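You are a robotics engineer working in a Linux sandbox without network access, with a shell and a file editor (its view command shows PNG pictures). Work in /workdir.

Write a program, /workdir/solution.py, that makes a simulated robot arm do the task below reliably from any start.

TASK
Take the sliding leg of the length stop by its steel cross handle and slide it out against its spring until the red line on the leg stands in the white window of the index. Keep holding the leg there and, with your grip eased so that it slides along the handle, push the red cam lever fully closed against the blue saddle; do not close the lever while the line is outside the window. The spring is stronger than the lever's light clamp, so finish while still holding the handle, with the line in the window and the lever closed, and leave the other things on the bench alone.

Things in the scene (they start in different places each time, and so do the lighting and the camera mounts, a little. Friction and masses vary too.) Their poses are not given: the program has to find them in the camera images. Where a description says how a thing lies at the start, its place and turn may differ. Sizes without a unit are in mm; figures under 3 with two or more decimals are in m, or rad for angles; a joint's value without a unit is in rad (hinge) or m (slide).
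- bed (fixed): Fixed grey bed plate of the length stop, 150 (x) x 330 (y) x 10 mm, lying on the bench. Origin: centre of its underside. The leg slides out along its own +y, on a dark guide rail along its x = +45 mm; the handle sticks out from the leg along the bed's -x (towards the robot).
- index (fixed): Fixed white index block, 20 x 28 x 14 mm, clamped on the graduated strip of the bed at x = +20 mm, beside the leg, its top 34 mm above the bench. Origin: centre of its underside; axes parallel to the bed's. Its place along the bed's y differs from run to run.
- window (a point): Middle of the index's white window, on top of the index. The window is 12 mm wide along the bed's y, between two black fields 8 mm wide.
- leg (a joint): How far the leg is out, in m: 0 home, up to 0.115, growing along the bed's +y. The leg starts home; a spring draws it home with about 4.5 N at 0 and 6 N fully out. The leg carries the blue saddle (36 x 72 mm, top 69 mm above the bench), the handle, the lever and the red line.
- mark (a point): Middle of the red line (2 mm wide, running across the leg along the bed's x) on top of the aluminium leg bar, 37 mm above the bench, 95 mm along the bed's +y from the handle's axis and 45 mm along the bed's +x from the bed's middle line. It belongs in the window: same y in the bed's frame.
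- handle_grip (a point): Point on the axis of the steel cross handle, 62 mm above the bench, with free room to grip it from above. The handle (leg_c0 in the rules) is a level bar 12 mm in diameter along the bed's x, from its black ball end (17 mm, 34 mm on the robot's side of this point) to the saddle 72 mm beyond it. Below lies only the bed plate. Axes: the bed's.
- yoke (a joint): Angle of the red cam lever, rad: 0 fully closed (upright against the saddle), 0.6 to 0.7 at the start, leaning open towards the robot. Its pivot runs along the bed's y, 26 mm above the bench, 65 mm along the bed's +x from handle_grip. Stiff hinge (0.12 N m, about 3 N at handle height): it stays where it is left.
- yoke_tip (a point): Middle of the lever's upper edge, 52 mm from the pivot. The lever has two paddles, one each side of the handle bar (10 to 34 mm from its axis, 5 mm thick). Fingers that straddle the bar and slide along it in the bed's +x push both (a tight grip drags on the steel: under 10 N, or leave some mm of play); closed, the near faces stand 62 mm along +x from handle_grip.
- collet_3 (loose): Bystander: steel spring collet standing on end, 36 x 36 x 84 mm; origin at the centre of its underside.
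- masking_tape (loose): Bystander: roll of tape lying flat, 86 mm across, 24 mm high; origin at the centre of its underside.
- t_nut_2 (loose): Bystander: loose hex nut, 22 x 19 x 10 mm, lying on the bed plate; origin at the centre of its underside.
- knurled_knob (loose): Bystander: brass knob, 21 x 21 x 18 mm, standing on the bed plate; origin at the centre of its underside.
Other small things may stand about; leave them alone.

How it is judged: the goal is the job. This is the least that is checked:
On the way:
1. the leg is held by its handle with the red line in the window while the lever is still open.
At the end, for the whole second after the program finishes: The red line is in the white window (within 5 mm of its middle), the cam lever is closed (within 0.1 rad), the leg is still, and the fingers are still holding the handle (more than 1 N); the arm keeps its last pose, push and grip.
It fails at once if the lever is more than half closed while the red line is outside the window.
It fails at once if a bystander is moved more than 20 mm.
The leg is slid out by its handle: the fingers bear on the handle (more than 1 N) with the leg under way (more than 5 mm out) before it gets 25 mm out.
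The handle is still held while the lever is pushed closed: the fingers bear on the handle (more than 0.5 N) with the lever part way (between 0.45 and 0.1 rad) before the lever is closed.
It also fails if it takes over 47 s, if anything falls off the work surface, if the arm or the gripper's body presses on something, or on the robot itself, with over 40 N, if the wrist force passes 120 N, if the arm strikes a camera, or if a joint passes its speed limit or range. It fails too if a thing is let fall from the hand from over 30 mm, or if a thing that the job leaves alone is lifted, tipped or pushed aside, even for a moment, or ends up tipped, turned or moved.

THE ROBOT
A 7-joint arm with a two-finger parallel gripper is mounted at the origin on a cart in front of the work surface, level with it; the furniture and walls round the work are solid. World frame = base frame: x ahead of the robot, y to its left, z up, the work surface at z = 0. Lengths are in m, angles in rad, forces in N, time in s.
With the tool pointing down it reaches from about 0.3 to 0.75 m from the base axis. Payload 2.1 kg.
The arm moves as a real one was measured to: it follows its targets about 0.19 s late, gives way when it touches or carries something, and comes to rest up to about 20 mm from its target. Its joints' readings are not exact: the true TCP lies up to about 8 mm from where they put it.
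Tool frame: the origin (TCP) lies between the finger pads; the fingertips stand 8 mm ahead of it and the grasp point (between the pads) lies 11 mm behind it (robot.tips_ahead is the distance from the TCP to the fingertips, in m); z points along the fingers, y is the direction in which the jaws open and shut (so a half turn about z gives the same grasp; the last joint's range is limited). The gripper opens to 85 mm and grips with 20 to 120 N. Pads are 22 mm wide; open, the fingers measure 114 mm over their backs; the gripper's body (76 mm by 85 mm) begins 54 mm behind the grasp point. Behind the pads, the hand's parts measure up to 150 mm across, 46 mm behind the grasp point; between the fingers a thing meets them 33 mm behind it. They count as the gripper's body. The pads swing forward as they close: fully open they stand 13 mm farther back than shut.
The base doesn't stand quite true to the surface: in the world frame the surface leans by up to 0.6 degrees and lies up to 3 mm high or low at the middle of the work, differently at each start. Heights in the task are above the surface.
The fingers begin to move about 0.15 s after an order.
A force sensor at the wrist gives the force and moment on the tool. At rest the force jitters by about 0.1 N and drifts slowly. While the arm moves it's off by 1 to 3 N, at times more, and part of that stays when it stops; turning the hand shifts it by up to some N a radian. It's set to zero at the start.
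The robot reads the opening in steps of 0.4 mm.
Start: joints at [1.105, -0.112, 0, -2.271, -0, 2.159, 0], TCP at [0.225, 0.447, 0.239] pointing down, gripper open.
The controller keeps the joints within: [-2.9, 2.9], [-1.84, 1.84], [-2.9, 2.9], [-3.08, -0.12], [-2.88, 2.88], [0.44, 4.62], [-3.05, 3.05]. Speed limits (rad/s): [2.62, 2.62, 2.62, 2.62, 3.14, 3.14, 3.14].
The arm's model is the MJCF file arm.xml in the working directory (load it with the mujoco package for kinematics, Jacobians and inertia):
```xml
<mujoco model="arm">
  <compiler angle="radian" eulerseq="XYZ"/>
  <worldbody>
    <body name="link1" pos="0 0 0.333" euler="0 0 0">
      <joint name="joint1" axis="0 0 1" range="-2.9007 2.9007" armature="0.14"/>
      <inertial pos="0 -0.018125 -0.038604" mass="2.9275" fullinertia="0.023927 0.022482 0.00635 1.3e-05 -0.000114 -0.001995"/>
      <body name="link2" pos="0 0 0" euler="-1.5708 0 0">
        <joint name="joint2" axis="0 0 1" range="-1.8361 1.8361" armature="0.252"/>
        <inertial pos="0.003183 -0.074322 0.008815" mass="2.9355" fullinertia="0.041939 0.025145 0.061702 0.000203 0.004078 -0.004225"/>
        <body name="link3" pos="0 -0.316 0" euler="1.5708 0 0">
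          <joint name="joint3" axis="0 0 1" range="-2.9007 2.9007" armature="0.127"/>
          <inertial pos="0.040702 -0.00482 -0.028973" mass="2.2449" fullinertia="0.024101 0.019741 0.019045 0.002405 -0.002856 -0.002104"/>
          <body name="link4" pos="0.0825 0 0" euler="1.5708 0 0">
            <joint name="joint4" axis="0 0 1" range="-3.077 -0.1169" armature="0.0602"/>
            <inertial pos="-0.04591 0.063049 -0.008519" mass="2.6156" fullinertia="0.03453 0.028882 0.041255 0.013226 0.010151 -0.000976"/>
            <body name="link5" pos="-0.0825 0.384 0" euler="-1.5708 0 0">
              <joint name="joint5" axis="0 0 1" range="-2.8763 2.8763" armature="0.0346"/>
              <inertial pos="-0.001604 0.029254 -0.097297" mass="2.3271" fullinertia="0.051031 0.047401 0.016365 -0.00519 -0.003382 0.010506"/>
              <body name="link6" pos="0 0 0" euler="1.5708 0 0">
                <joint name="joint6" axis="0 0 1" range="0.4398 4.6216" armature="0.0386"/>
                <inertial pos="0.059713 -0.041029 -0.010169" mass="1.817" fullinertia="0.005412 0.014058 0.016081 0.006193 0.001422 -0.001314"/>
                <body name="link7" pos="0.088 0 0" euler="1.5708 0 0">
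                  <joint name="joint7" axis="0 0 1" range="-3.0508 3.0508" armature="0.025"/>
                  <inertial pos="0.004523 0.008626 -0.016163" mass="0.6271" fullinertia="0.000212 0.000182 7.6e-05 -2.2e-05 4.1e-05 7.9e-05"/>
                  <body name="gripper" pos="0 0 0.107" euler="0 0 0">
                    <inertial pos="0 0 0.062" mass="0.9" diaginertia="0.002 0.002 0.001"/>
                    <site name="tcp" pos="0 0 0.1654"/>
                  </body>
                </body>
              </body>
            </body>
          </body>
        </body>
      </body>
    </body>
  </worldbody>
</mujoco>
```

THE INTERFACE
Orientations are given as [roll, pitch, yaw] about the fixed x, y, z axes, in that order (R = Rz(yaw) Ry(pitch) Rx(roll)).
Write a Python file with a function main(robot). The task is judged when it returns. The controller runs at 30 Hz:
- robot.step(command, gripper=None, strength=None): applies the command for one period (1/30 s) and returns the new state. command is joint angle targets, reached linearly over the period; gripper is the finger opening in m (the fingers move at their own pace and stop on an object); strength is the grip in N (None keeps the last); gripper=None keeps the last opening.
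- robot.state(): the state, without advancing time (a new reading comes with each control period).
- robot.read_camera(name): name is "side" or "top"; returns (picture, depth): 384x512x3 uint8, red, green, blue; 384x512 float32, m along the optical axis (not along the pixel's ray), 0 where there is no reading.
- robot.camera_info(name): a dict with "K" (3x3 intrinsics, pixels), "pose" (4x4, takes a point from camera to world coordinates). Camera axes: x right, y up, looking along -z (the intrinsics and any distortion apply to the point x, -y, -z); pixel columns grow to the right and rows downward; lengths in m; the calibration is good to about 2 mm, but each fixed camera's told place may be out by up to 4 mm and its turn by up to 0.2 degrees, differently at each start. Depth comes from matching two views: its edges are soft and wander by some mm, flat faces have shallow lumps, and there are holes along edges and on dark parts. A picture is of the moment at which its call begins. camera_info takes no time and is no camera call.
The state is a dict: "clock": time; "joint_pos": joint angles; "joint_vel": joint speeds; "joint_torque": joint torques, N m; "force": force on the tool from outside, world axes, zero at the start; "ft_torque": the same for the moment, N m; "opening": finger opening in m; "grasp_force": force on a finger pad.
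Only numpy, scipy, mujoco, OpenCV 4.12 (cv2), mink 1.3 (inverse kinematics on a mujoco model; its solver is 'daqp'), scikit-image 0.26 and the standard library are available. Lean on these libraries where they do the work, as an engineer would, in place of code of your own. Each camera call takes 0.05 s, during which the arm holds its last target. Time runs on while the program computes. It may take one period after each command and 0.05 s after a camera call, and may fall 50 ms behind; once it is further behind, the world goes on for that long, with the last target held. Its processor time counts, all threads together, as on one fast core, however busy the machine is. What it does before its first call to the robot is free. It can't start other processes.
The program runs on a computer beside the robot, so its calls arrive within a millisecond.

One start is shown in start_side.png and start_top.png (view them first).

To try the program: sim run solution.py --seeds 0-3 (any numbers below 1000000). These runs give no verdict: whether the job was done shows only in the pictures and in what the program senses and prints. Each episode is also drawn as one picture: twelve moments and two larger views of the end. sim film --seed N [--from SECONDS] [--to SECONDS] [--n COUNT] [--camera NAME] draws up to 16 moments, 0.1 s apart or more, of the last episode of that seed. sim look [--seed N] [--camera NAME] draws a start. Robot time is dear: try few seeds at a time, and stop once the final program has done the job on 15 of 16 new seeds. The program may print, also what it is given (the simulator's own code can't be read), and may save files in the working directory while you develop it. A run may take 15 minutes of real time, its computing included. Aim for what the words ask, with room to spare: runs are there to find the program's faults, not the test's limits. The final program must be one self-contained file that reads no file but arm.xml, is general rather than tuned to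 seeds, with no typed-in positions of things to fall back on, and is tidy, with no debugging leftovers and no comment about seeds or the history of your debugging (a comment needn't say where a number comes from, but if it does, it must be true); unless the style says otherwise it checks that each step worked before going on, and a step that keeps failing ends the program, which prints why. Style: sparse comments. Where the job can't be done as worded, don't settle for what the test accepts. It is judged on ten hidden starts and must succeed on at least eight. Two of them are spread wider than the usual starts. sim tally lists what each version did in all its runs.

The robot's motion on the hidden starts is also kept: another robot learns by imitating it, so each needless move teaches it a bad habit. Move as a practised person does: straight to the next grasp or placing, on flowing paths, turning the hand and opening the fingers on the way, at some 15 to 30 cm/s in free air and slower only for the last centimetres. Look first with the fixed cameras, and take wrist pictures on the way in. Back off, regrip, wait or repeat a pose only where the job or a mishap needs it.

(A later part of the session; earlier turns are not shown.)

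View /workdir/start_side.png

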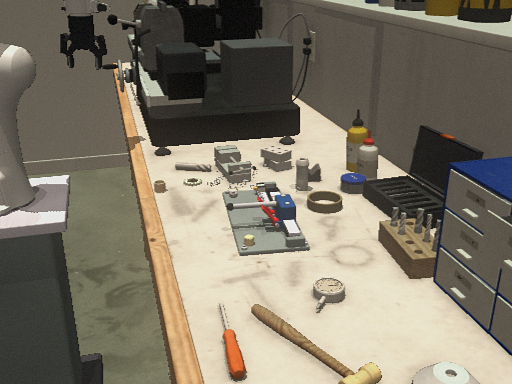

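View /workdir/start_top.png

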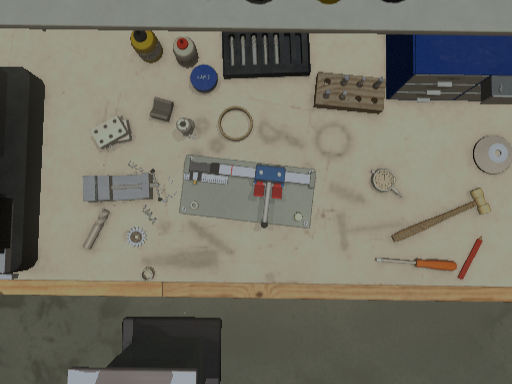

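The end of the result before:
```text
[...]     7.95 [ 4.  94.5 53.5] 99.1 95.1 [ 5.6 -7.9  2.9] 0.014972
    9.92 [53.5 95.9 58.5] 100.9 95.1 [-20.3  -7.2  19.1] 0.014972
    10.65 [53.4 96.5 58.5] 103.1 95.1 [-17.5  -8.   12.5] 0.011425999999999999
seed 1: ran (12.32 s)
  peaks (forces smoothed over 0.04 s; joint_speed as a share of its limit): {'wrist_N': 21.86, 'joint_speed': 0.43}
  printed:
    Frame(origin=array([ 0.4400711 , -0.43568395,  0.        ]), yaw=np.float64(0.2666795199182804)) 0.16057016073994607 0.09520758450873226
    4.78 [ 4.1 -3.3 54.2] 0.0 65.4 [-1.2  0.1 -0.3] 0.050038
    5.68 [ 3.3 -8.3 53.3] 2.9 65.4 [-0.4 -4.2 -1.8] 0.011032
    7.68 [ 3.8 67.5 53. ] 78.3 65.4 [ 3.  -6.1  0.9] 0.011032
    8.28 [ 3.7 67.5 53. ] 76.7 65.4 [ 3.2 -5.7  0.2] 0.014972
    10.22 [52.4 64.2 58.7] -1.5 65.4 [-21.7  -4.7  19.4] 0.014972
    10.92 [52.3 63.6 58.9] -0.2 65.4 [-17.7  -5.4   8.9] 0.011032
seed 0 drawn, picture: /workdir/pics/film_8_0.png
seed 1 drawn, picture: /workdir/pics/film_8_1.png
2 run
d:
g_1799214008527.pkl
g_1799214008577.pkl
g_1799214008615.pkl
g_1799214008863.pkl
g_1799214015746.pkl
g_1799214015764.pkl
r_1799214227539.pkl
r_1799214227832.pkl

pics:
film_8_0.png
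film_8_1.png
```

```bash
cd /workdir; cat > pl.py <<'E'
import pickle,glob,cv2,numpy as np,sys
from percep import *
n=int(sys.argv[1]); fs=sorted(glob.glob('d/r_*'))[-n:]
class R:
    def __init__(s,o):s.o=o
    def camera_info(s,n):return s.o[n+'_i']
rows=[];pl=[]
def plot(t,Y,title,W=600,H=260):
    im=np.full((H,W,3),255,np.uint8);Y=np.array(Y);lo,hi=np.nanmin(Y),np.nanmax(Y)+1e-9
    f=lambda y:int(H-10-(y-lo)/(hi-lo)*(H-30));g=lambda x:int((x-t[0])/(t[-1]-t[0])*(W-40)+35)
    st=min([s for s in(.1,.2,.5,1,2,5,10,20,50,100,200) if (hi-lo)/s<10] or [500])
    for y in np.arange(np.ceil(lo/st)*st,hi,st): cv2.line(im,(35,f(y)),(W,f(y)),(220,)*3);cv2.putText(im,'%g'%round(y,1),(0,f(y)),0,.35,(0,0,0))
    for x in range(int(t[0])+1,int(t[-1])+1): cv2.line(im,(g(x),0),(g(x),H),(220,)*3);cv2.putText(im,str(x),(g(x),H-2),0,.35,(0,0,0))
    for y,c in zip(Y.T,[(0,0,255),(0,160,0),(255,0,0),(0,0,0),(200,0,200),(0,160,200),(160,160,0)]): cv2.polylines(im,[np.array([(g(a),f(b)) for a,b in zip(t,y)])],0,c,1,cv2.LINE_AA)
    cv2.putText(im,title,(40,12),0,.45,(0,0,0));return im
from scipy.spatial.transform import Rotation as Ro
for f in fs:
    o=pickle.load(open(f,'rb'));m=o['meta'];fr=Frame(m['origin'],m['yaw']);L=o['log']
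    A=lambda k:np.array([l[k] for l in L]);t=A('clock')
    p=fr.local(A('p'))*1e3;r=fr.local(A('ref'))*1e3
    rd=np.array([np.interp(t-LAG,t,c) for c in r.T]).T
    e=Ro.from_matrix(fr.axes.T@A('rpy')@np.diag([1,-1,-1])).as_rotvec()*57.3
    k=t>float(sys.argv[2]) if len(sys.argv)>2 else t>0
    pl.append(np.vstack([plot(t[k],(p-rd)[k],'err mm'),plot(t[k],np.clip(p,-30,130)[k],'pos'),plot(t[k],np.c_[A('force')@fr.axes,A('grasp_force')][k],'force, grasp'),plot(t[k],np.clip(e,-4,4)[k],'rot deg'),plot(t[k],A('trim')[k]*1e3,'trim mrad'),plot(t[k],np.c_[np.linalg.norm(np.gradient(p,t,axis=0),axis=1),A('opening')*1e3][k],'speed')]))
    for nm in('top','side'):
        c=Camera(R(o),nm);q=(fr.world([.03,.06,.06])-c.place)@c.axes@c.K.T;u,v=(q[:2]/q[2]).astype(int)
        P=[x for x in o['pics'] if x[1]==nm];P=[P[i] for i in np.linspace(0,len(P)-1,7).astype(int)[[2,4,6]]]
        w=75 if nm=='top' else 50
        rows.append(np.hstack([cv2.resize(x[2][0][v-w*2//3:v+w*2//3,u-w:u+w,::-1],(600,400),interpolation=cv2.INTER_CUBIC) for x in P]))
cv2.imwrite('P.png',np.hstack(pl));cv2.imwrite('T.png',np.vstack(rows))
E
python pl.py 2
```

View /workdir/P.png

View /workdir/T.png

View /workdir/pics/film_8_1.png

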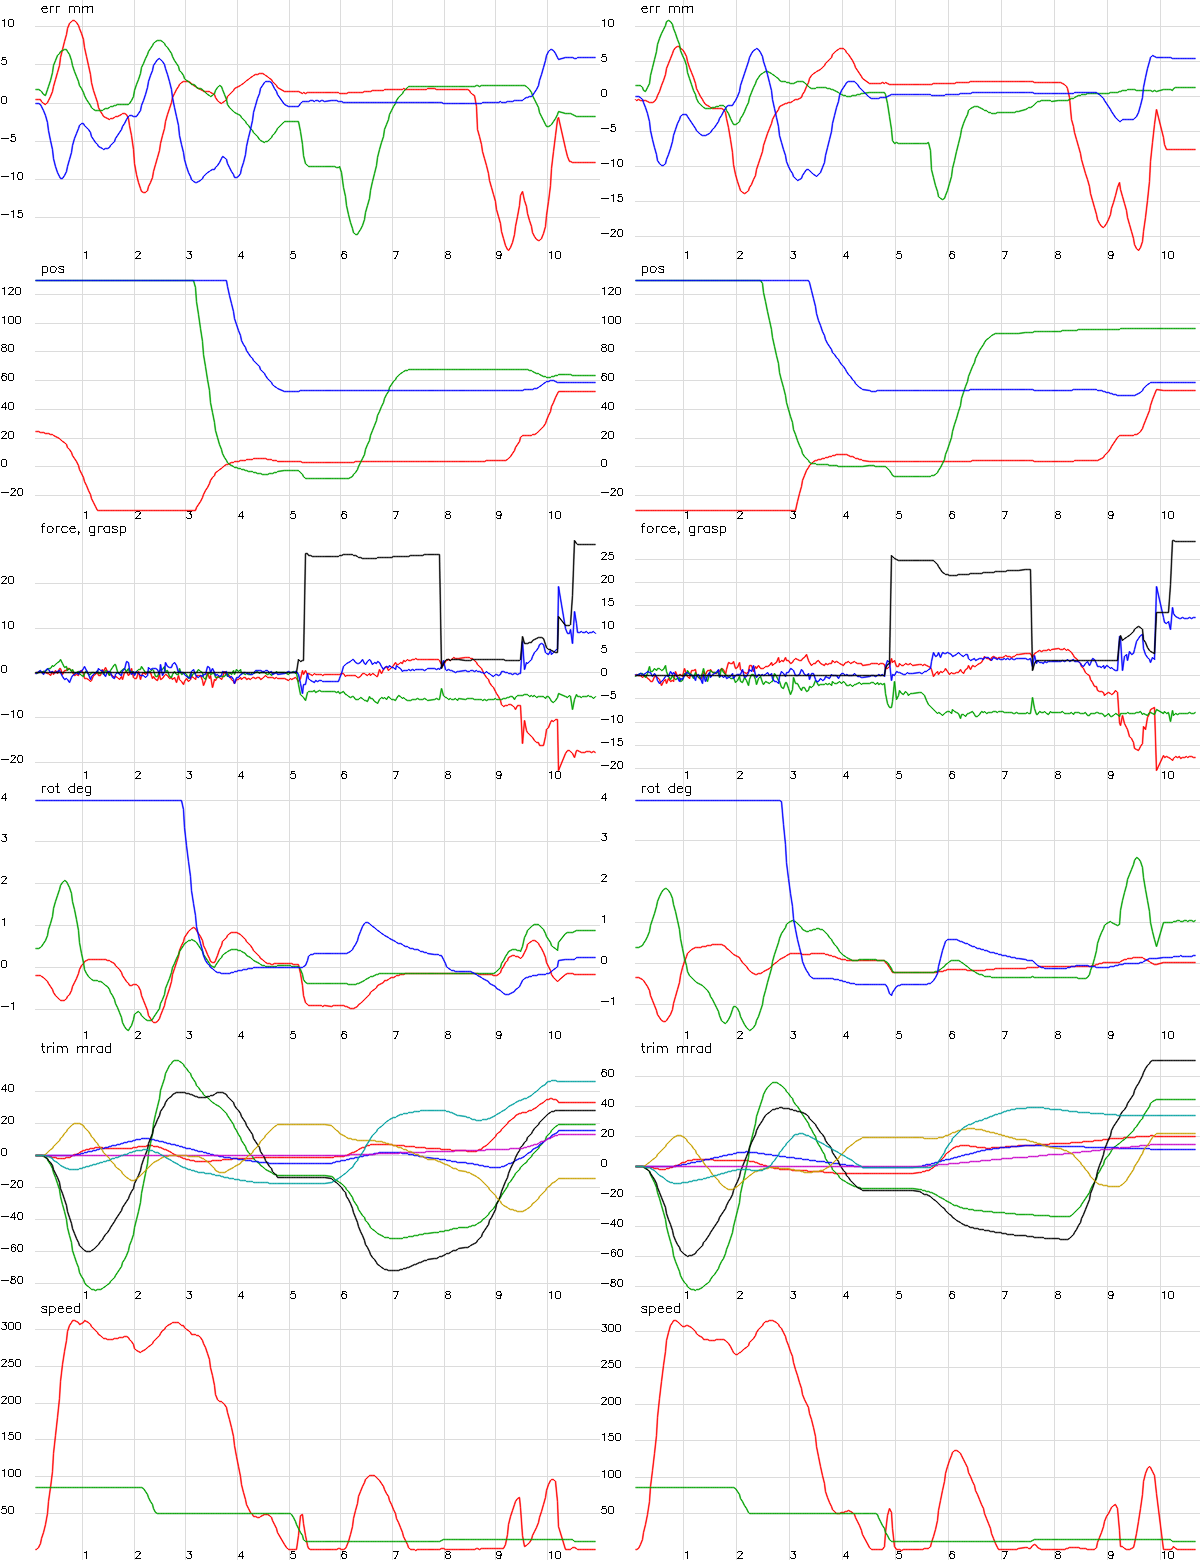

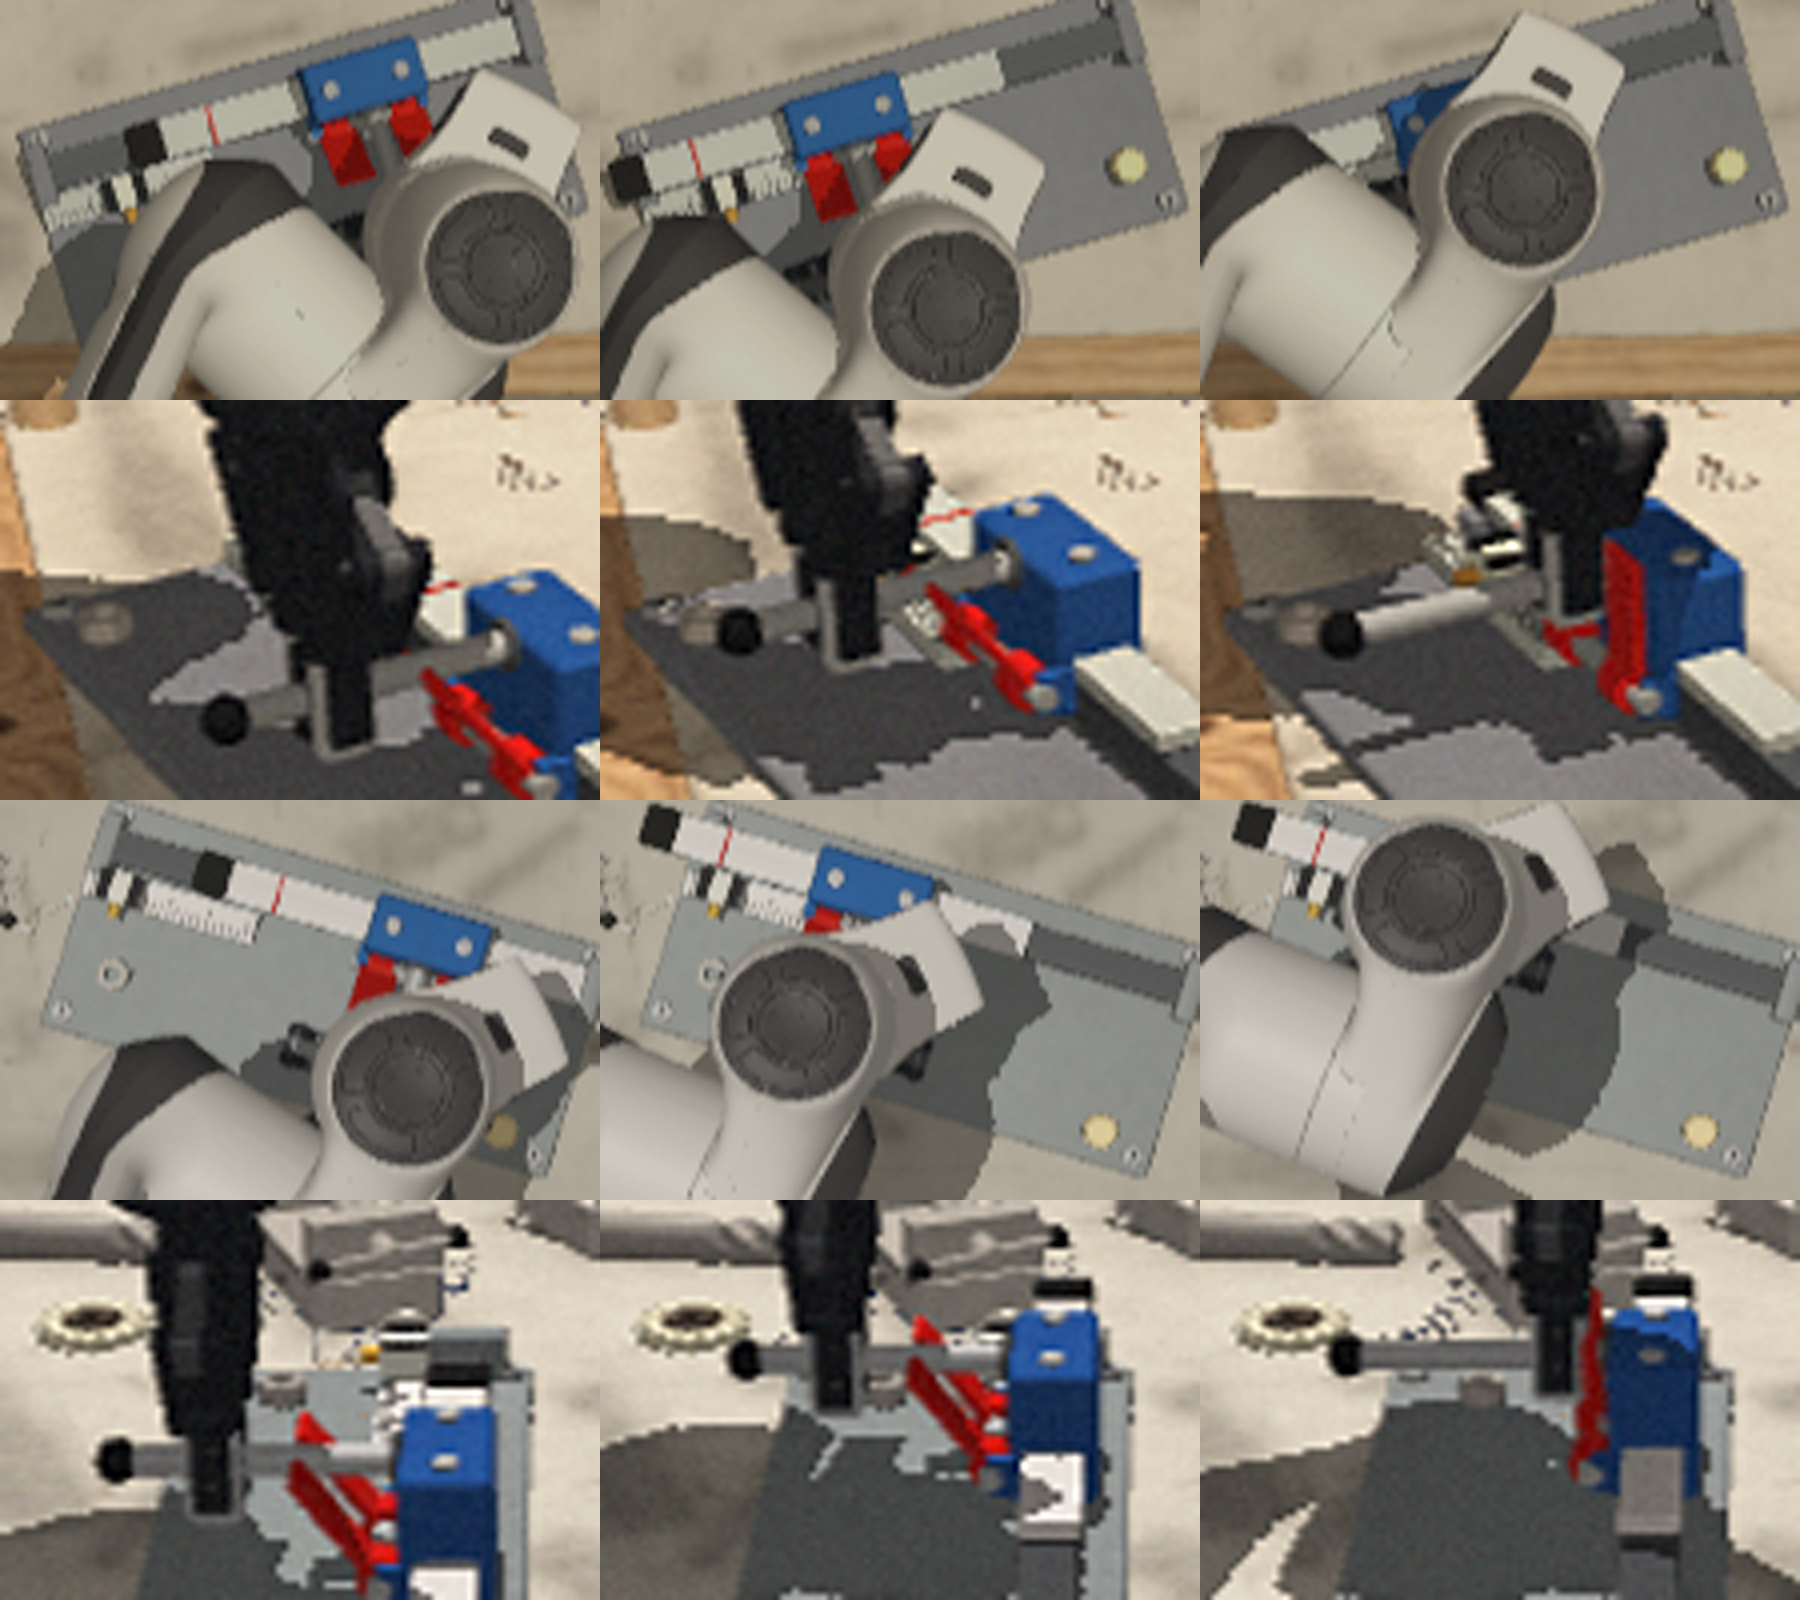

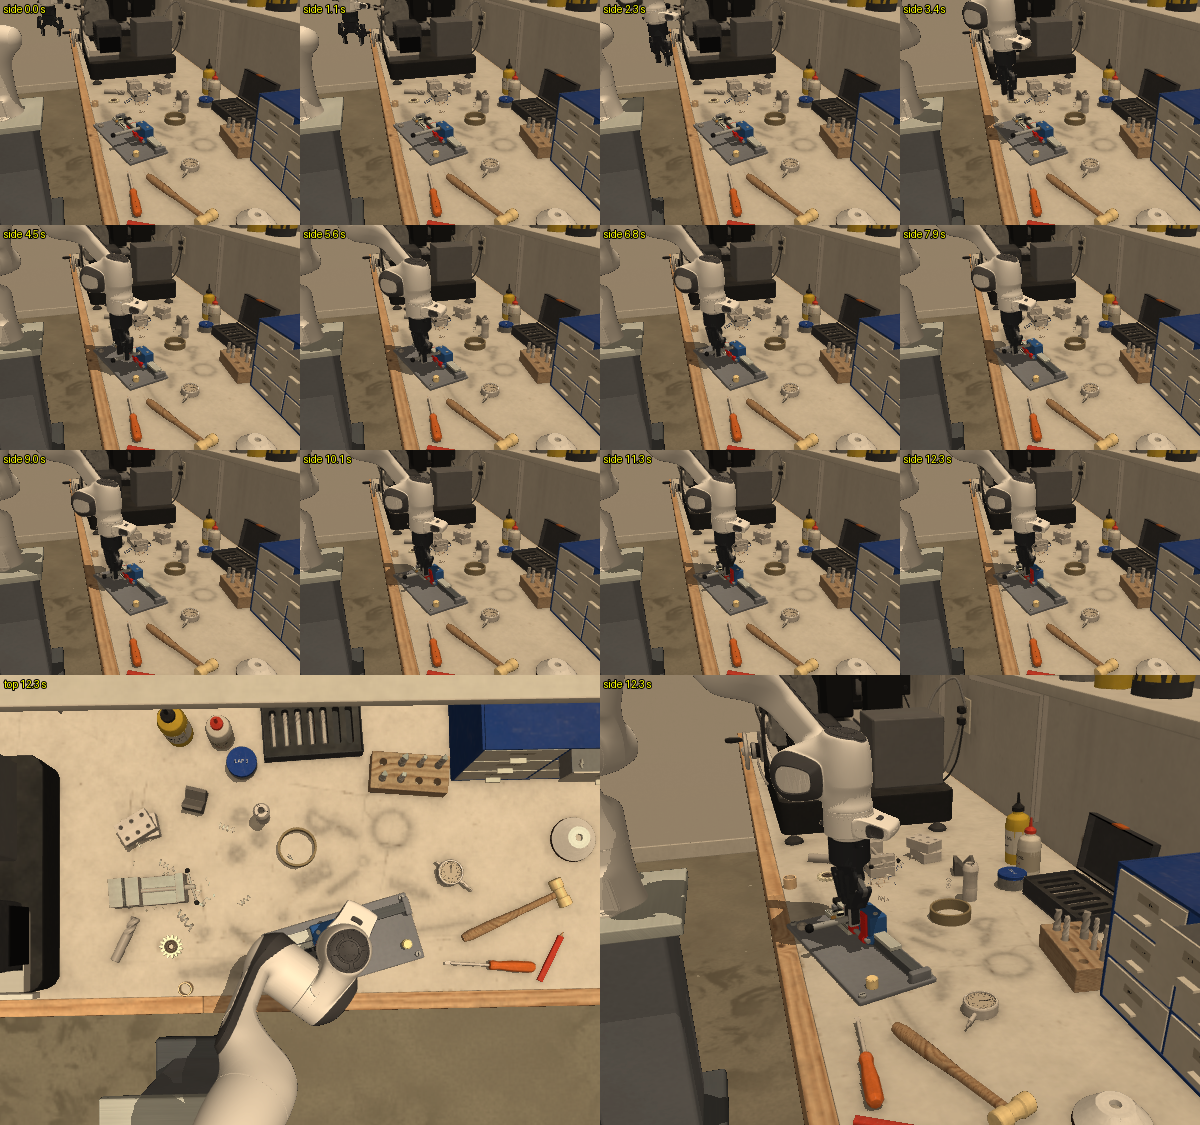

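```bash
cd /workdir; cat > id.py <<'E'
import pickle,glob,numpy as np,mujoco
from scipy.optimize import least_squares
np.set_printoptions(precision=3,suppress=True,linewidth=150)
m=mujoco.MjModel.from_xml_path('arm.xml');d=mujoco.MjData(m)
D=[]
for f in sorted(glob.glob('d/r_*')):
    L=pickle.load(open(f,'rb'))['log'];A=lambda k:np.array([l[k] for l in L])
    t=A('clock');q=A('joint_pos');v=np.gradient(q,t,axis=0);a=np.gradient(v,t,axis=0);tr=A('trim');cmd=A('plan')+np.vstack([np.zeros(7),tr[:-1]])
    J=[];g=[];ine=[]
    for i in range(len(t)):
        d.qpos[:]=q[i];d.qvel[:]=0;mujoco.mj_forward(m,d);g.append(d.qfrc_bias.copy())
        d.qvel[:]=v[i];d.qacc[:]=a[i];mujoco.mj_fwdVelocity(m,d);r=np.zeros(7);mujoco.mj_rne(m,d,1,r);ine.append(r-g[-1]+m.dof_armature*a[i])
        j=np.zeros((6,7));mujoco.mj_jac(m,d,j[:3],j[3:],d.body('gripper').xpos,m.body('gripper').id);J.append(j)
    k=(t>.3)&(t<4.2)
    D.append(dict(t=t,q=q,v=v,cmd=cmd,J=np.array(J),g=np.array(g),ine=np.array(ine),tau=A('joint_torque'),k=k))
    print((D[-1]['tau']-D[-1]['g'])[::12][:14])
def res(x,Kq,Kx,Dq,Dx):
    out=[]
    for s in D:
        e=np.array([np.interp(s['t']-x[0],s['t'],c) for c in s['cmd'].T]).T-s['q'];J=s['J']
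        K=np.diag(Kq)+np.einsum('nki,k,nkj->nij',J,Kx,J);B=np.diag(Dq)+np.einsum('nki,k,nkj->nij',J,Dx,J)
        tau=np.einsum('nij,nj->ni',K,e)-np.einsum('nij,nj->ni',B,s['v'])
        r=tau-s['ine']-x[1:8]*np.sign(s['v'])-x[8:15]-x[15:22]*s['v']
        out.append((r*(np.abs(s['v'])>.015))[s['k']])
    return np.vstack(out)
for Kx,Dx in(([750]*3+[15]*3,[37]*3+[2]*3),([400]*3+[15]*3,[37]*3+[2]*3),([0]*6,[0]*6)):
    a=([40,30,50,25,35,25,10],np.array(Kx,float),[4,6,5,5,3,2,1],np.array(Dx,float))
    r=least_squares(lambda x:res(x,*a).ravel(),np.r_[.03,np.zeros(21)]);print(Kx,r.x[0],r.x[1:].reshape(3,7),res(r.x,*a).std(0),sep='\n')
E
python id.py
```

```text
[[-0.212 -0.952 -0.242  0.777  0.013  0.223 -0.098]
 [-2.087 -5.612 -1.648 -0.649 -0.204  0.613 -0.47 ]
 [-0.726 -2.444 -0.414 -0.673 -0.197 -0.376 -0.426]
 [-1.487 -1.037 -0.471  0.211 -0.274 -0.669 -0.457]
 [-1.334 -0.072  0.004  0.089 -0.333 -0.619 -0.447]
 [-0.348  1.391  0.502  2.431 -0.278  1.112 -0.409]
 [-0.504  0.714  0.092  1.804 -0.191  0.966 -0.399]
 [-0.708 -1.265 -0.309  1.805 -0.178  0.942 -0.424]
 [-0.465 -1.005 -0.379  1.555 -0.159  0.521 -0.458]
 [ 0.008 -0.86  -0.134 -0.023 -0.137  0.781 -0.441]
 [-0.47  -2.572 -0.632  1.663 -0.165  1.002 -0.436]
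 [-0.509 -0.848 -0.727 -0.458 -0.167  0.897 -0.444]
 [-0.458 -1.694 -0.732 -0.152 -0.183  0.936 -0.442]
 [ 0.136 -1.201  0.074 -0.853 -0.022  0.022 -0.202]]
[[-0.076 -1.196 -0.098  0.696 -0.008  0.213 -0.094]
 [-1.995 -5.843 -1.531 -0.716 -0.202  0.609 -0.453]
 [-0.725 -2.596 -0.374 -0.737 -0.214 -0.295 -0.41 ]
 [-1.453 -1.093 -0.46   0.177 -0.312 -0.684 -0.428]
 [-1.097 -0.124 -0.027  0.077 -0.352 -0.633 -0.406]
 [-0.361  1.468  0.259  2.231 -0.291  1.002 -0.384]
 [-0.754  0.145 -0.219  1.514 -0.079  0.867  0.01 ]
 [-0.648 -1.445 -0.325  1.473  0.148  0.853  0.451]
 [-0.278 -1.179 -0.036 -0.167  0.105  0.653  0.208]
 [-1.05  -2.131 -0.717  0.861  0.115  0.897  0.12 ]
 [-1.048 -0.87  -0.844 -0.507  0.028  0.829 -0.076]
 [-1.079 -1.397 -0.995 -0.347 -0.056  0.856 -0.276]
 [ 0.195 -1.158  0.363 -0.616  0.089  0.537 -0.007]
 [ 0.537 -1.168  0.828 -0.617 -0.001  0.539 -0.163]]
[750, 750, 750, 15, 15, 15]
0.10894253460630295
[[ 7.436  0.451  0.606  1.207 -0.07   1.119  0.469]
 [ 6.116 -2.308 -0.078  0.941  0.021  0.024 -0.091]
 [-1.93   1.265 -3.168  0.512 -0.    -0.394 -0.402]]
[0.317 0.522 0.019 0.344 0.    0.2   0.133]
[400, 400, 400, 15, 15, 15]
0.07043520224279023
[[ 3.413  0.615  0.545  0.922 -1.613  0.743  0.447]
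 [ 2.737 -1.807  0.207  0.785 -0.417  0.105  0.069]
 [-0.016  0.724 -1.835 -0.122 -0.    -0.131 -0.136]]
[0.147 0.232 0.005 0.079 0.    0.033 0.018]
[0, 0, 0, 0, 0, 0]
0.015833212685426274
[[-3.412  0.704  0.399  0.558  2.5    0.367  0.191]
 [-3.571 -0.649  0.211  0.092  0.348 -0.092  0.067]
 [ 2.55   0.263  0.097  0.301 -0.     1.469  0.464]]
[0.241 0.55  0.008 0.438 0.    0.182 0.054]
```

```bash
cd /workdir; cat >> id.py <<'E'
print('--- measured torque')
def res2(x):
    out=[]
    for s in D:
        e=np.array([np.interp(s['t']-x[0],s['t'],c) for c in s['cmd'].T]).T-s['q'];J=s['J']
        Kx=np.repeat(x[1:3],3);Dx=np.repeat(x[3:5],3)
        K=np.diag(x[5:12])+np.einsum('nki,k,nkj->nij',J,Kx,J);B=np.diag(x[12:19])+np.einsum('nki,k,nkj->nij',J,Dx,J)
        tau=np.einsum('nij,nj->ni',K,e)-np.einsum('nij,nj->ni',B,s['v'])
        out.append((tau-(s['tau']-s['g'])-x[19:26])[s['t']>.3])
    return np.vstack(out)
r=least_squares(lambda x:res2(x).ravel(),np.r_[.03,400,15,37,2,40,30,50,25,35,25,10,4,6,5,5,3,2,1,np.zeros(7)],loss='soft_l1',f_scale=.1);print(r.x[:5],r.x[5:].reshape(3,7),res2(r.x).std(0),sep='\n')
for j in range(7):
    y=np.concatenate([(s['tau']-s['g']-s['ine'])[s['k'],j] for s in D]);v=np.concatenate([s['v'][s['k'],j] for s in D])
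    print(j,[ (lo,round(float(np.median(y[(v>lo)&(v<hi)])),2)) for lo,hi in((-2,-.2),(-.2,-.02),(-.02,-.004),(.004,.02),(.02,.2),(.2,2)) if ((v>lo)&(v<hi)).any()])
E
python id.py | sed -n '/---/,$p'
```

```text
--- measured torque
[  0.062 400.09   15.354  36.067   1.986]
[[38.271 29.492 33.397 24.812 34.262 24.474  9.836]
 [ 4.315  6.781  3.835  5.178  4.273  1.858  0.856]
 [ 0.003 -0.23  -0.094 -0.003  0.004  0.017  0.095]]
[0.2   0.064 0.174 0.051 0.029 0.033 0.015]
0 [(-2, -0.92), (-0.2, -0.79), (-0.02, -1.08)]
1 [(-2, -2.28), (-0.2, -2.69), (-0.02, -2.72), (0.004, -1.2), (0.02, -0.82), (0.2, -0.73)]
2 [(-0.02, -0.81), (0.004, 0.36), (0.02, 0.49)]
3 [(-2, -0.22), (-0.2, -0.25), (-0.02, -0.11), (0.004, 1.62), (0.02, 1.84), (0.2, 1.86)]
4 []
5 [(-2, -0.71), (-0.2, -0.71), (-0.02, -0.68), (0.004, 0.87), (0.02, 0.9), (0.2, 0.92)]
6 [(-2, -0.43), (-0.2, -0.43), (-0.02, -0.44), (0.004, 0.44), (0.02, 0.45)]
```

```bash
cd /workdir; cat > motion.py <<'E'


class Gauge:
    """Measures how far the red line is past the window's middle.

    The top camera sees the line itself; while the wrist hides it, the side camera follows the saddle.
    """

    def __init__(self, robot):
        self.top, self.side = Camera(robot, "top"), Camera(robot, "side")
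        self.frame, self.window, line = survey(self.top)
        self.at_home = line - self.window
        self.saddle = self.saddle_colours(self.side.read()[0], np.zeros(1))

    def saddle_colours(self, picture, slides):
        xs = span(SADDLE[0] + 9 * MM, 17 * MM, 2 * MM)
        lid = [(x, y, SADDLE[2]) for x in xs for y in span(24 * MM, 30 * MM, 2 * MM)]
        face = [(x, -36 * MM, z) for x in xs for z in span(42 * MM, 16 * MM, MM)]
        points = self.frame.world(np.array(lid + face) + slides[:, None, None] * [0, 1, 0])
        return np.clip(excess(self.side.sample(picture, points), 2), 0.05, 0.25)

    def read(self, expected):
        line = find_line(self.top, self.top.read()[0], self.frame, self.window + expected, 15 * MM)
        slides = span(expected - self.at_home, 15 * MM)
        misfit = ((self.saddle_colours(self.side.read()[0], slides) - self.saddle) ** 2).mean(1)
        print('   gauge', line and round((line-self.window)*1e3,1), 'side', round(1e3*(self.at_home + slides[misfit.argmin()]),1), 'exp', round(expected*1e3,1), round(misfit.min()/self.saddle.var(),2))
        if line is not None:
            return line - self.window
        if 0 < misfit.argmin() < len(slides) - 1 and misfit.min() < 0.5 * self.saddle.var():
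            return self.at_home + slides[misfit.argmin()]
        return None


def smooth(u):
    u = np.clip(u, 0, 1)
    return u * u * (3 - 2 * u)


class Arm:
    """Follows downward tool poses, making up for the arm's give, sag and joint friction."""

    # Approximate values, from logged joint torques.
    JOINT_STIFFNESS = np.diag([40, 30, 40, 25, 35, 25, 10])
    TOOL_STIFFNESS = np.diag([400, 400, 400, 15, 15, 15])
    FRICTION = np.array([0.7, 0.8, 0.5, 0.9, 0.2, 0.7, 0.4])

    def __init__(self):
        model = mujoco.MjModel.from_xml_path("arm.xml")
        self.plan, self.sensed = mink.Configuration(model), mink.Configuration(model)
        self.tool = mink.FrameTask("tcp", "site", position_cost=1.0, orientation_cost=0.5)
        self.elbow = mink.PostureTask(model, cost=[0, 0, 0.02, 0, 0, 0, 0])
        self.elbow.set_target(np.zeros(7))
        self.limits = [mink.ConfigurationLimit(model, min_distance_from_limits=0.05)]

    def connect(self, robot):
        self.robot, self.state = robot, robot.state()
        self.trim = np.zeros(7)
        self.replan()

    def replan(self):
        """Start planning afresh from where the arm is."""
        self.plan.update(self.state["joint_pos"])
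        self.history = deque([(self.time, self.plan.q)], 30)

    @property
    def time(self):
        return self.state["clock"]

    def pose(self):
        self.sensed.update(self.state["joint_pos"])
        return self.sensed.get_transform_frame_to_world("tcp", "site")

    def jacobian(self, point):
        J = np.zeros((6, 7))
        mujoco.mj_jac(self.plan.model, self.plan.data, J[:3], J[3:], point, self.plan.model.body("gripper").id)
        return J

    def step(self, position, yaw, opening=None, push=np.zeros(3)):
        self.state = self.robot.state()
        before, previous = self.history[-1]
        period = max(self.time + DT - before, DT)
        self.tool.set_target(mink.SE3.from_rotation_and_translation(mink.SO3.from_rpy_radians(np.pi, 0, yaw), position))
        for _ in range(2):
            velocity = mink.solve_ik(self.plan, [self.tool, self.elbow], DT, "daqp", 1e-6, limits=self.limits)
            self.plan.integrate_inplace(velocity, DT)
        self.history.append((self.time + DT, self.plan.q))

        times, plans = map(np.array, zip(*self.history))
        due = np.array([np.interp(self.time - LAG, times, joint) for joint in plans.T])
        error = due - self.state["joint_pos"]
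        self.trim = np.clip(self.trim + 2.5 * period * error, -0.12, 0.12)

        J = self.jacobian(self.plan.data.body("gripper").xpos)
        stiffness = self.JOINT_STIFFNESS + J.T @ self.TOOL_STIFFNESS @ J
        heading = (self.plan.q - previous) / period + 3 * error
        torque = self.FRICTION * np.tanh(heading / 0.025) + self.jacobian(position)[:3].T @ push
        self.command = self.plan.q + self.trim + 0.7 * error + np.linalg.solve(stiffness, torque)
        self.ref=position.copy()
        self.hold(opening)

    def hold(self, opening=None):
        self.state = self.robot.step(self.command, opening, GRIP_FORCE)
        LOG.append(dict(self.state, ref=self.ref, trim=self.trim.copy(), p=self.pose().translation(), rpy=self.pose().rotation().as_matrix(), cmd=self.command, plan=self.plan.q))

    def ticks(self, duration):
        """The time, from now, that each coming command is for."""
        start = self.robot.state()["clock"]
        while (t := self.robot.state()["clock"] - start) < duration:
            yield t + DT


class Job:
    def __init__(self, robot):
        self.arm = Arm()
        self.gauge = Gauge(robot)
        self.frame = self.gauge.frame
        self.arm.connect(robot)
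        self.goal = np.array([2 * MM, 0, GRIP_Z])
        self.offset = self.gauge.at_home
        META.update(origin=self.frame.origin,yaw=self.frame.yaw,window=self.gauge.window,home=self.gauge.at_home)
        print(self.frame,self.gauge.at_home)

    def hand(self):
        return self.frame.local(self.arm.pose().translation())

    def force(self):
        return self.arm.state["force"] @ self.frame.axes

    def line_error(self):
        return self.hand()[1] + self.offset

    def look(self):
        """Refresh the offset between hand and line; False if neither camera shows the leg."""
        seen = self.gauge.read(self.line_error())
        print(round(self.arm.time,2),np.round(self.hand()*1e3,1),np.round(self.force(),1),self.arm.state['opening'])
        if seen is not None:
            self.offset = seen - self.hand()[1]
        return seen is not None

    def follow(self, push, opening=None):
        self.arm.step(self.frame.world(self.goal), self.frame.yaw, opening, self.frame.axes @ push)

    def reach(self):
        """One sweep: along the bench's front, clear of the machines on it, then down onto the handle."""
        pose = self.arm.pose()
        start, yaw = pose.translation(), pose.rotation().compute_yaw_radians()
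        grip = self.frame.world(self.goal)
        along = start + [0, 0.6 * (grip[1] - start[1]), 0]
        corners = [start, along, grip + [0, 0, 0.15], grip + [0, 0, 0.11], grip]
        path = BSpline([0, 0, 0, 0, 0.6, 1, 1, 1, 1], corners, 3)(np.linspace(0, 1, 400))
        length = np.append(0, np.cumsum(np.linalg.norm(np.diff(path, axis=0), axis=1)))
        left = length[-1] - length
        speed = np.minimum.reduce([np.sqrt(1.2 * length) + 0.01, np.sqrt(0.4 * left) + 0.005, 0.04 + 1.8 * left])
        speed = np.minimum(speed, 0.28)
        times = np.append(0, np.cumsum(2 * np.diff(length) / (speed[1:] + speed[:-1])))
        for t in self.arm.ticks(times[-1] + LAG / 2):
            done = np.interp(t, times, length) / length[-1]
            position = np.array([np.interp(t, times, column) for column in path.T])
            self.arm.step(position, yaw + smooth(done / 0.85) * (self.frame.yaw - yaw), READY_OPENING if done > 0.5 else None)
            if t < 2 or done < 0.9:
                free = self.force()
            elif np.linalg.norm(self.force() - free) > 12:
                raise Failure("the fingers met something on the way down to the handle")

    def squeeze(self):
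        held = 0
        for _ in self.arm.ticks(1.5):
            self.arm.hold(0.0)
            held = held + 1 if self.holding() else 0
            if held == 4:
                return
        raise Failure("the handle is not between the fingers")

    def holding(self):
        return abs(self.arm.state["opening"] - BAR_DIAMETER) < 2 * MM and self.arm.state["grasp_force"] > 10

    def slide(self, aim, first_push):
        """Move along the rail until the line should stand at aim."""
        start, distance = self.goal[1], aim - self.offset - self.goal[1]
        duration = 0.3 + abs(distance) / 0.09
        for t in self.arm.ticks(duration + 1.5):
            self.goal[1] = start + distance * smooth(t / duration)
            self.follow([0, first_push + (SPRING - first_push) * smooth(t / 0.2), 0])
            if t > duration + LAG and abs(self.line_error() - aim) < 1.5 * MM:
                return

    def pull(self):
        self.arm.replan()
        self.goal = self.hand()
        self.offset = self.gauge.at_home - self.goal[1]
        self.look()
        push = 0
        for _ in range(4):
            self.slide(PLAY / 4, push)
            push = SPRING
            if not self.holding():
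                raise Failure("the handle slipped from the fingers")
            if self.look() and abs(self.line_error() - PLAY / 4) < 2 * MM:
                return
        raise Failure("cannot bring the red line into the window")

    def close_lever(self):
        for _ in self.arm.ticks(0.6):
            self.follow([0, SPRING, 0], BAR_DIAMETER + PLAY)
            if self.arm.state["opening"] > BAR_DIAMETER + PLAY / 2:
                break
        else:
            raise Failure("the grip does not ease")
        self.offset -= PLAY / 2
        free, z, last, looked = self.force()[0], self.goal[2], 0, 0
        recent = deque(maxlen=5)
        for t in self.arm.ticks(8):
            x, resistance = self.hand()[0], free - self.force()[0]
            recent.append(x)
            if resistance > 28 or resistance > 16 and x > CLOSED_X - 13 * MM and np.ptp(recent) < 0.7 * MM:
                break
            if abs(self.line_error()) < 3.5 * MM:
                self.goal[0] += (t - last) * smooth(t / 0.25) * np.interp(self.goal[0], [0.03, 0.05], [0.04, 0.02])
            last = t
            self.goal[1] += np.clip(-PLAY / 4 - self.offset - self.goal[1], -0.2 * MM, 0.2 * MM)
            # The hand rises with the lever's edge, which would otherwise bind on the pads.
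            self.goal[2] = z + RISE * smooth((self.goal[0] - 0.012) / 0.032)
            self.follow([DRAG * smooth(t / 0.25), SPRING, 0])
            if t > looked + 0.5:
                self.look()
                looked = t
        else:
            raise Failure("the lever does not come up against the saddle")
        print('stop',self.hand(),resistance)
        if abs(self.hand()[0] - CLOSED_X) > 15 * MM:
            raise Failure("the hand was stopped where the lever cannot be closed")

    def finish(self):
        self.squeeze()
        self.look()
        print(self.line_error())
        for t in self.arm.ticks(1): self.arm.hold()
        self.look()


GRIP_Z=45*MM;RISE=9*MM;PLAY=2.5*MM;SPRING=5.0;DRAG=4.0;GRIP_FORCE=20;READY_OPENING=50*MM;CLOSED_X=51*MM
def main(robot):
    try:
        job = Job(robot)
        job.reach()
        job.squeeze()
        job.pull()
        job.close_lever()
        job.finish()
    except Failure as failure:
        print(f"Stopped: {failure}")
E
rm d/r_*; cat percep.py motion.py wrap.py > dev.py; sim run dev.py --seeds 0-2; python pl.py 3 2.5
```

View /workdir/P.png

```text
seed 0: ran (11.92 s, 0.06 s of it while the program computed)
  peaks (forces smoothed over 0.04 s; joint_speed as a share of its limit): {'wrist_N': 24.65, 'joint_speed': 0.38}
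  printed:
    Frame(origin=array([ 0.47898594, -0.29456   ,  0.        ]), yaw=np.float64(-0.29331226928909254)) -0.09514171623550298
       gauge -95.0 side -95.1 exp -95.1 0.0
    4.93 [ 1.2 -6.2 44.5] [ 6.2 -5.6 -5. ] 0.011425999999999999
       gauge -0.7 side 0.1 exp -0.4 0.02
    6.6 [ 1.7 88.4 44.8] [ 0.4 -7.6  3.7] 0.011425999999999999
       gauge -1.5 side -0.5 exp -1.5 0.03
    7.4 [ 4.5 88.8 44.8] [-4.1 -8.   0.8] 0.014577999999999999
       gauge -0.6 side 0.3 exp -0.7 0.03
    7.9 [22.3 89.5 46. ] [-9.2 -7.7 -0.8] 0.014577999999999999
       gauge -0.0 side 0.5 exp -0.5 0.03
    8.43 [49.  89.7 56.8] [-6.4 -8.2  3. ] 0.014577999999999999
       gauge 0.0 side 0.4 exp -0.1 0.03
    8.97 [52.9 89.7 56.4] [-13.5  -8.1   8.2] 0.014577999999999999
    stop [0.05293594 0.0896482  0.05644197] 16.922656640585018
       gauge 0.9 side 0.8 exp -0.2 0.03
    9.37 [53.  89.4 56.4] [-15.9  -7.8   6.4] 0.011425999999999999
    0.0009246252755642503
       gauge 0.9 side 0.9 exp 0.9 0.03
    10.47 [52.9 89.4 56.4] [-17.5  -7.8  10.5] 0.011425999999999999
seed 1: ran (11.92 s, 0.06 s of it while the program computed)
  peaks (forces smoothed over 0.04 s; joint_speed as a share of its limit): {'wrist_N': 24.33, 'joint_speed': 0.42}
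  printed:
    Frame(origin=array([ 0.4400711 , -0.43568395,  0.        ]), yaw=np.float64(0.2666795199182804)) -0.0653625762312138
       gauge -58.1 side -57.9 exp -65.4 0.01
    5.33 [ 2.1 -3.7 45.3] [ 0.4 -4.3 -3.9] 0.011425999999999999
       gauge 0.5 side 1.3 exp 0.8 0.02
    6.6 [ 2.6 55.3 45.1] [-0.6 -5.3  1. ] 0.011425999999999999
       gauge 0.3 side 1.8 exp 0.3 0.02
    7.4 [ 5.3 56.3 45.2] [-8.  -6.3 -0.5] 0.014577999999999999
       gauge 1.0 side 1.2 exp 0.7 0.03
    7.9 [24.2 56.7 49.3] [-11.4  -5.   -0.2] 0.014577999999999999
       gauge None side -0.4 exp -0.9 0.16
    8.43 [49.3 54.9 58. ] [-8.8 -4.6  3.2] 0.014577999999999999
       gauge None side -2.7 exp -2.2 0.17
    8.97 [51.8 53.1 57.7] [-17.1  -5.    8.3] 0.014577999999999999
    stop [0.05184673 0.05240768 0.05774481] 16.651879280037935
       gauge None side -2.4 exp -3.9 0.18
    9.37 [52.  51.8 57.7] [-20.7  -5.5   8.5] 0.011425999999999999
    -0.002407446914794026
       gauge None side -2.4 exp -2.4 0.17
    10.47 [52.  51.8 57.7] [-21.4  -5.   10. ] 0.011425999999999999
seed 2: ran (11.8 s)
  peaks (forces smoothed over 0.04 s; joint_speed as a share of its limit): {'wrist_N': 21.02, 'joint_speed': 0.38}
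  printed:
    Frame(origin=array([ 0.54297023, -0.34493363,  0.        ]), yaw=np.float64(-0.24492441251995284)) -0.08410380714297391
       gauge -83.6 side -84.1 exp -84.1 0.0
    5.2 [ 1.4 -7.2 44.5] [ 3.3 -4.6 -5.9] 0.011425999999999999
       gauge -0.3 side 2.0 exp -0.0 0.02
    6.73 [ 2.2 76.4 44.8] [-1.6 -5.9  2.7] 0.011425999999999999
       gauge -1.6 side 0.6 exp -1.4 0.02
    7.53 [ 3.3 76.5 44.9] [-7.2 -6.8  0.3] 0.014577999999999999
       gauge 0.4 side 2.6 exp 0.1 0.02
    8.03 [22.5 78.2 46.1] [-12.6  -6.2   0.1] 0.014577999999999999
       gauge -0.0 side 2.1 exp -0.4 0.02
    8.57 [48.  77.4 56.5] [-9.2 -5.9  2.3] 0.014577999999999999
    stop [0.05182232 0.07711908 0.05653467] 16.1804956228271
       gauge 0.6 side 2.4 exp -0.6 0.02
    9.3 [51.9 76.8 56.5] [-17.4  -6.4   6.7] 0.011425999999999999
    0.0005927136970774183
       gauge 0.6 side 2.6 exp 0.6 0.02
    10.4 [51.9 76.8 56.5] [-18.1  -6.3   8.1] 0.011425999999999999
seed 0 drawn, picture: /workdir/pics/film_11_0.png
seed 1 drawn, picture: /workdir/pics/film_11_1.png
seed 2 drawn, picture: /workdir/pics/film_11_2.png
3 run
```

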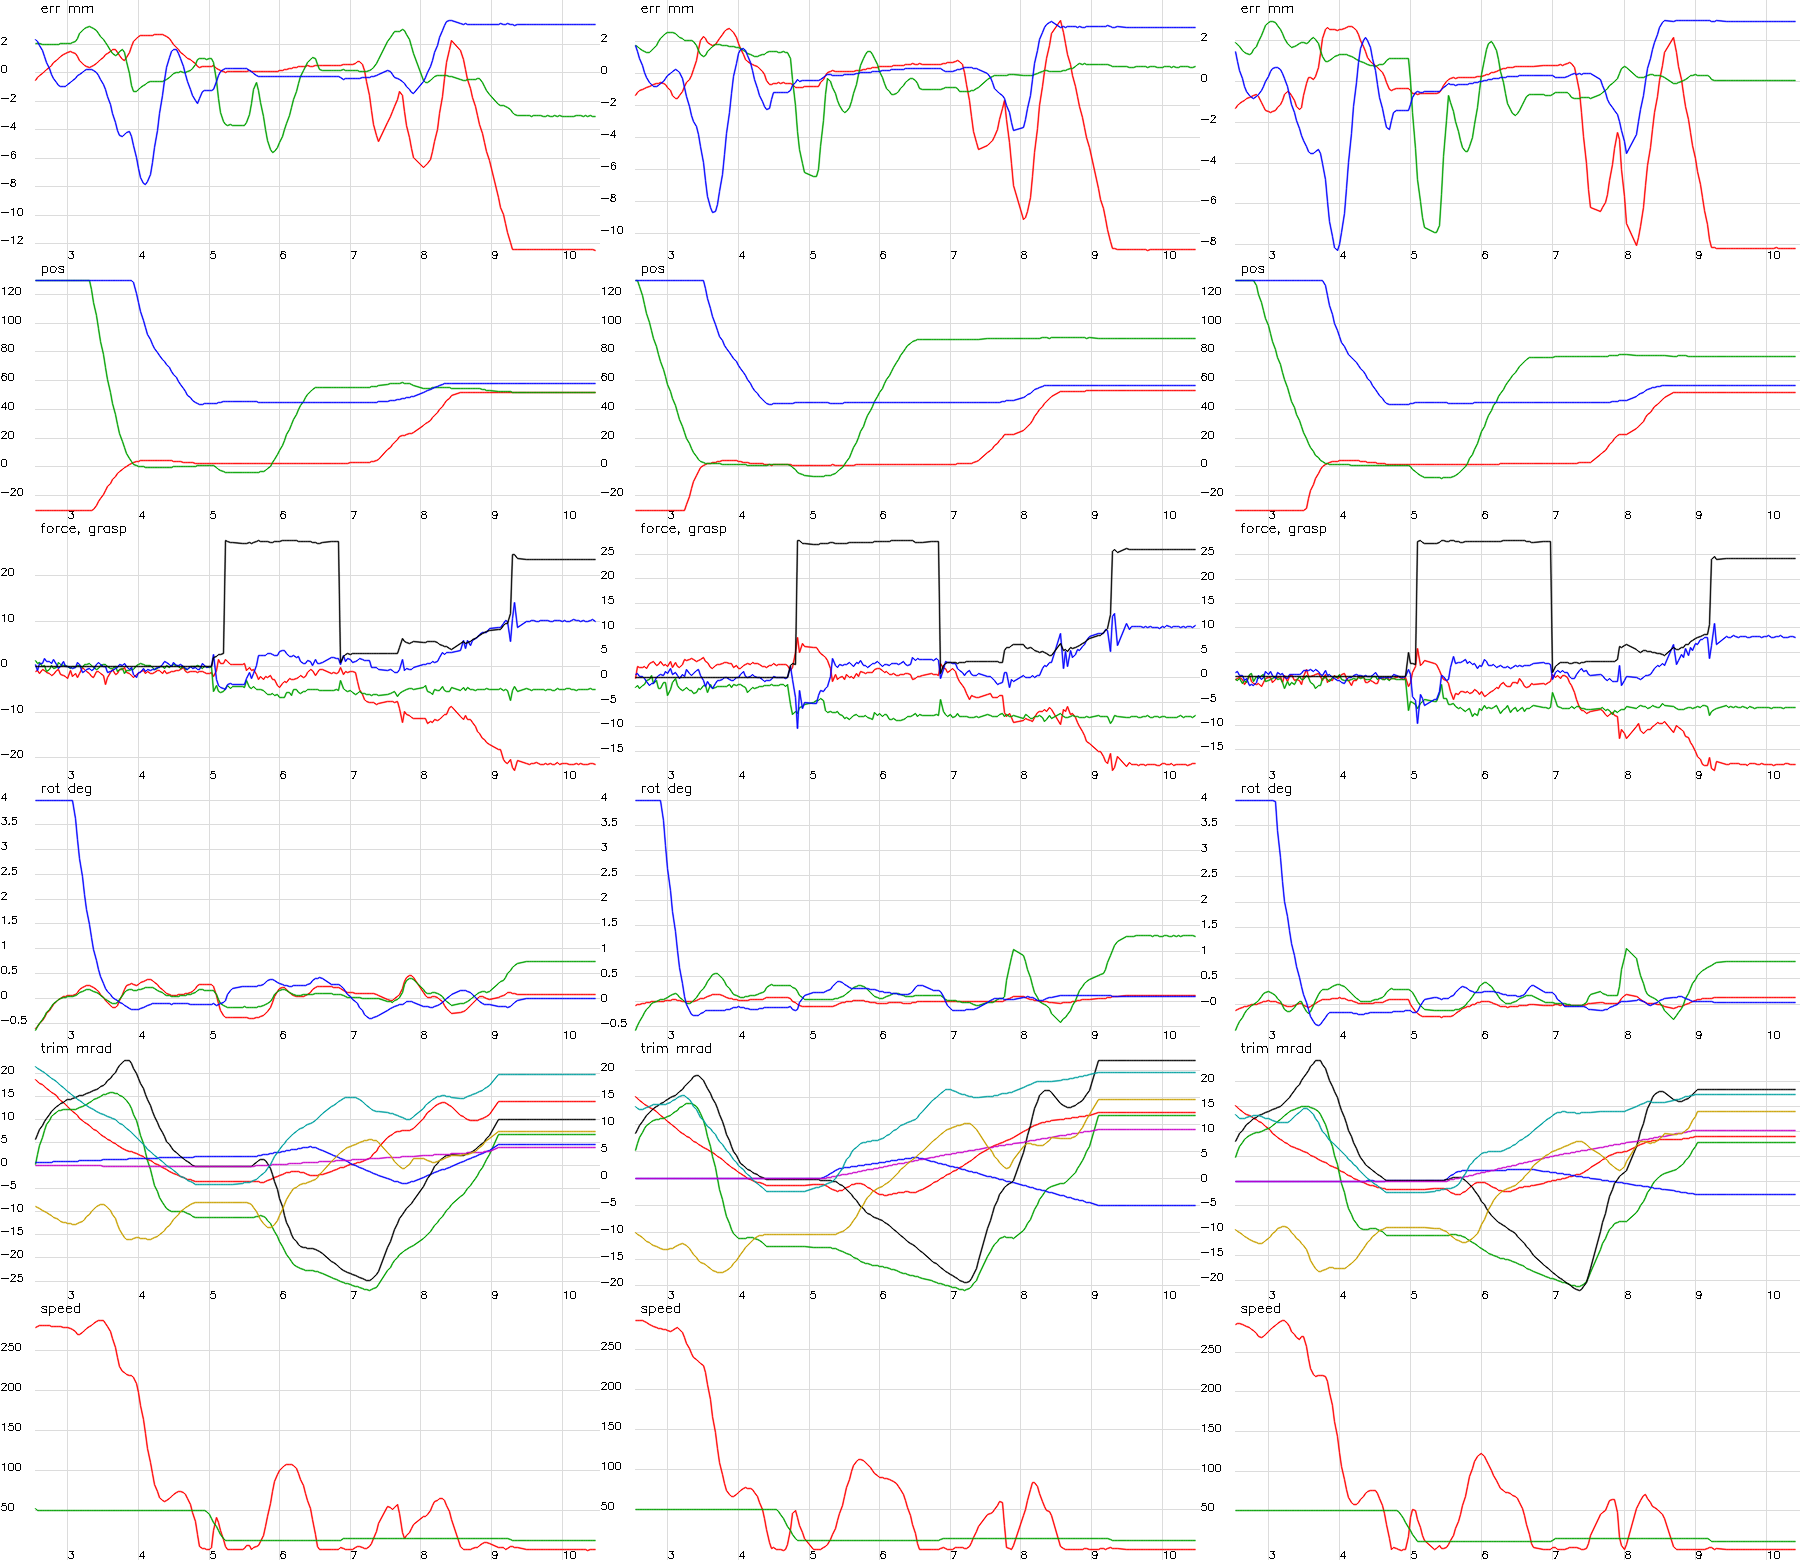

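```bash
cd /workdir; cat > chk.py <<'E'
import pickle,glob,numpy as np,sys
from percep import *
class R:
    def __init__(s,o):s.o=o
    def camera_info(s,n):return s.o[n+'_i']
for f in sorted(glob.glob('d/r_*')):
    o=pickle.load(open(f,'rb'));m=o['meta'];fr=Frame(m['origin'],m['yaw']);c=Camera(R(o),'top');out=[]
    for t,n,(im,d) in o['pics']:
        if n!='top':continue
        ys=span(.15,.07);red=excess(c.patch(im.astype(np.float32),fr,span(MARK[0],8*MM,MM),ys,MARK[2]),0).mean(0)
        red=gaussian_filter1d(red-median_filter(red,41,mode='nearest'),1.5);i=red.argmax();r=red.copy();r[max(0,i-12):i+12]=0
        out.append('%.3f/%.3f'%(red[i],r.max()))
    p=np.array([l['p'] for l in o['log']]);k=p[:,1]>0
    print(*out,' lathe',np.hypot(np.maximum(.375-p[k,0],0),np.maximum(.22-p[k,1],0)).min().round(3),'z',p[k,2].min().round(3),'q4',min(l['joint_pos'][3] for l in o['log']).round(2))
E
python chk.py
```

```text
0.179/0.005 0.152/0.007 0.185/0.092 0.170/0.094 0.188/0.104 0.092/0.001 0.034/0.002 0.030/0.002 0.031/0.003  lathe 0.141 z 0.227 q4 -2.96
0.141/0.003 0.126/0.005 0.140/0.107 0.142/0.095 0.141/0.081 0.108/0.003 0.116/0.001 0.141/0.003 0.141/0.002  lathe 0.134 z 0.224 q4 -2.92
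0.145/0.005 0.132/0.002 0.130/0.094 0.133/0.085 0.139/0.002 0.134/0.004 0.147/0.005 0.148/0.004  lathe 0.132 z 0.225 q4 -2.91
```

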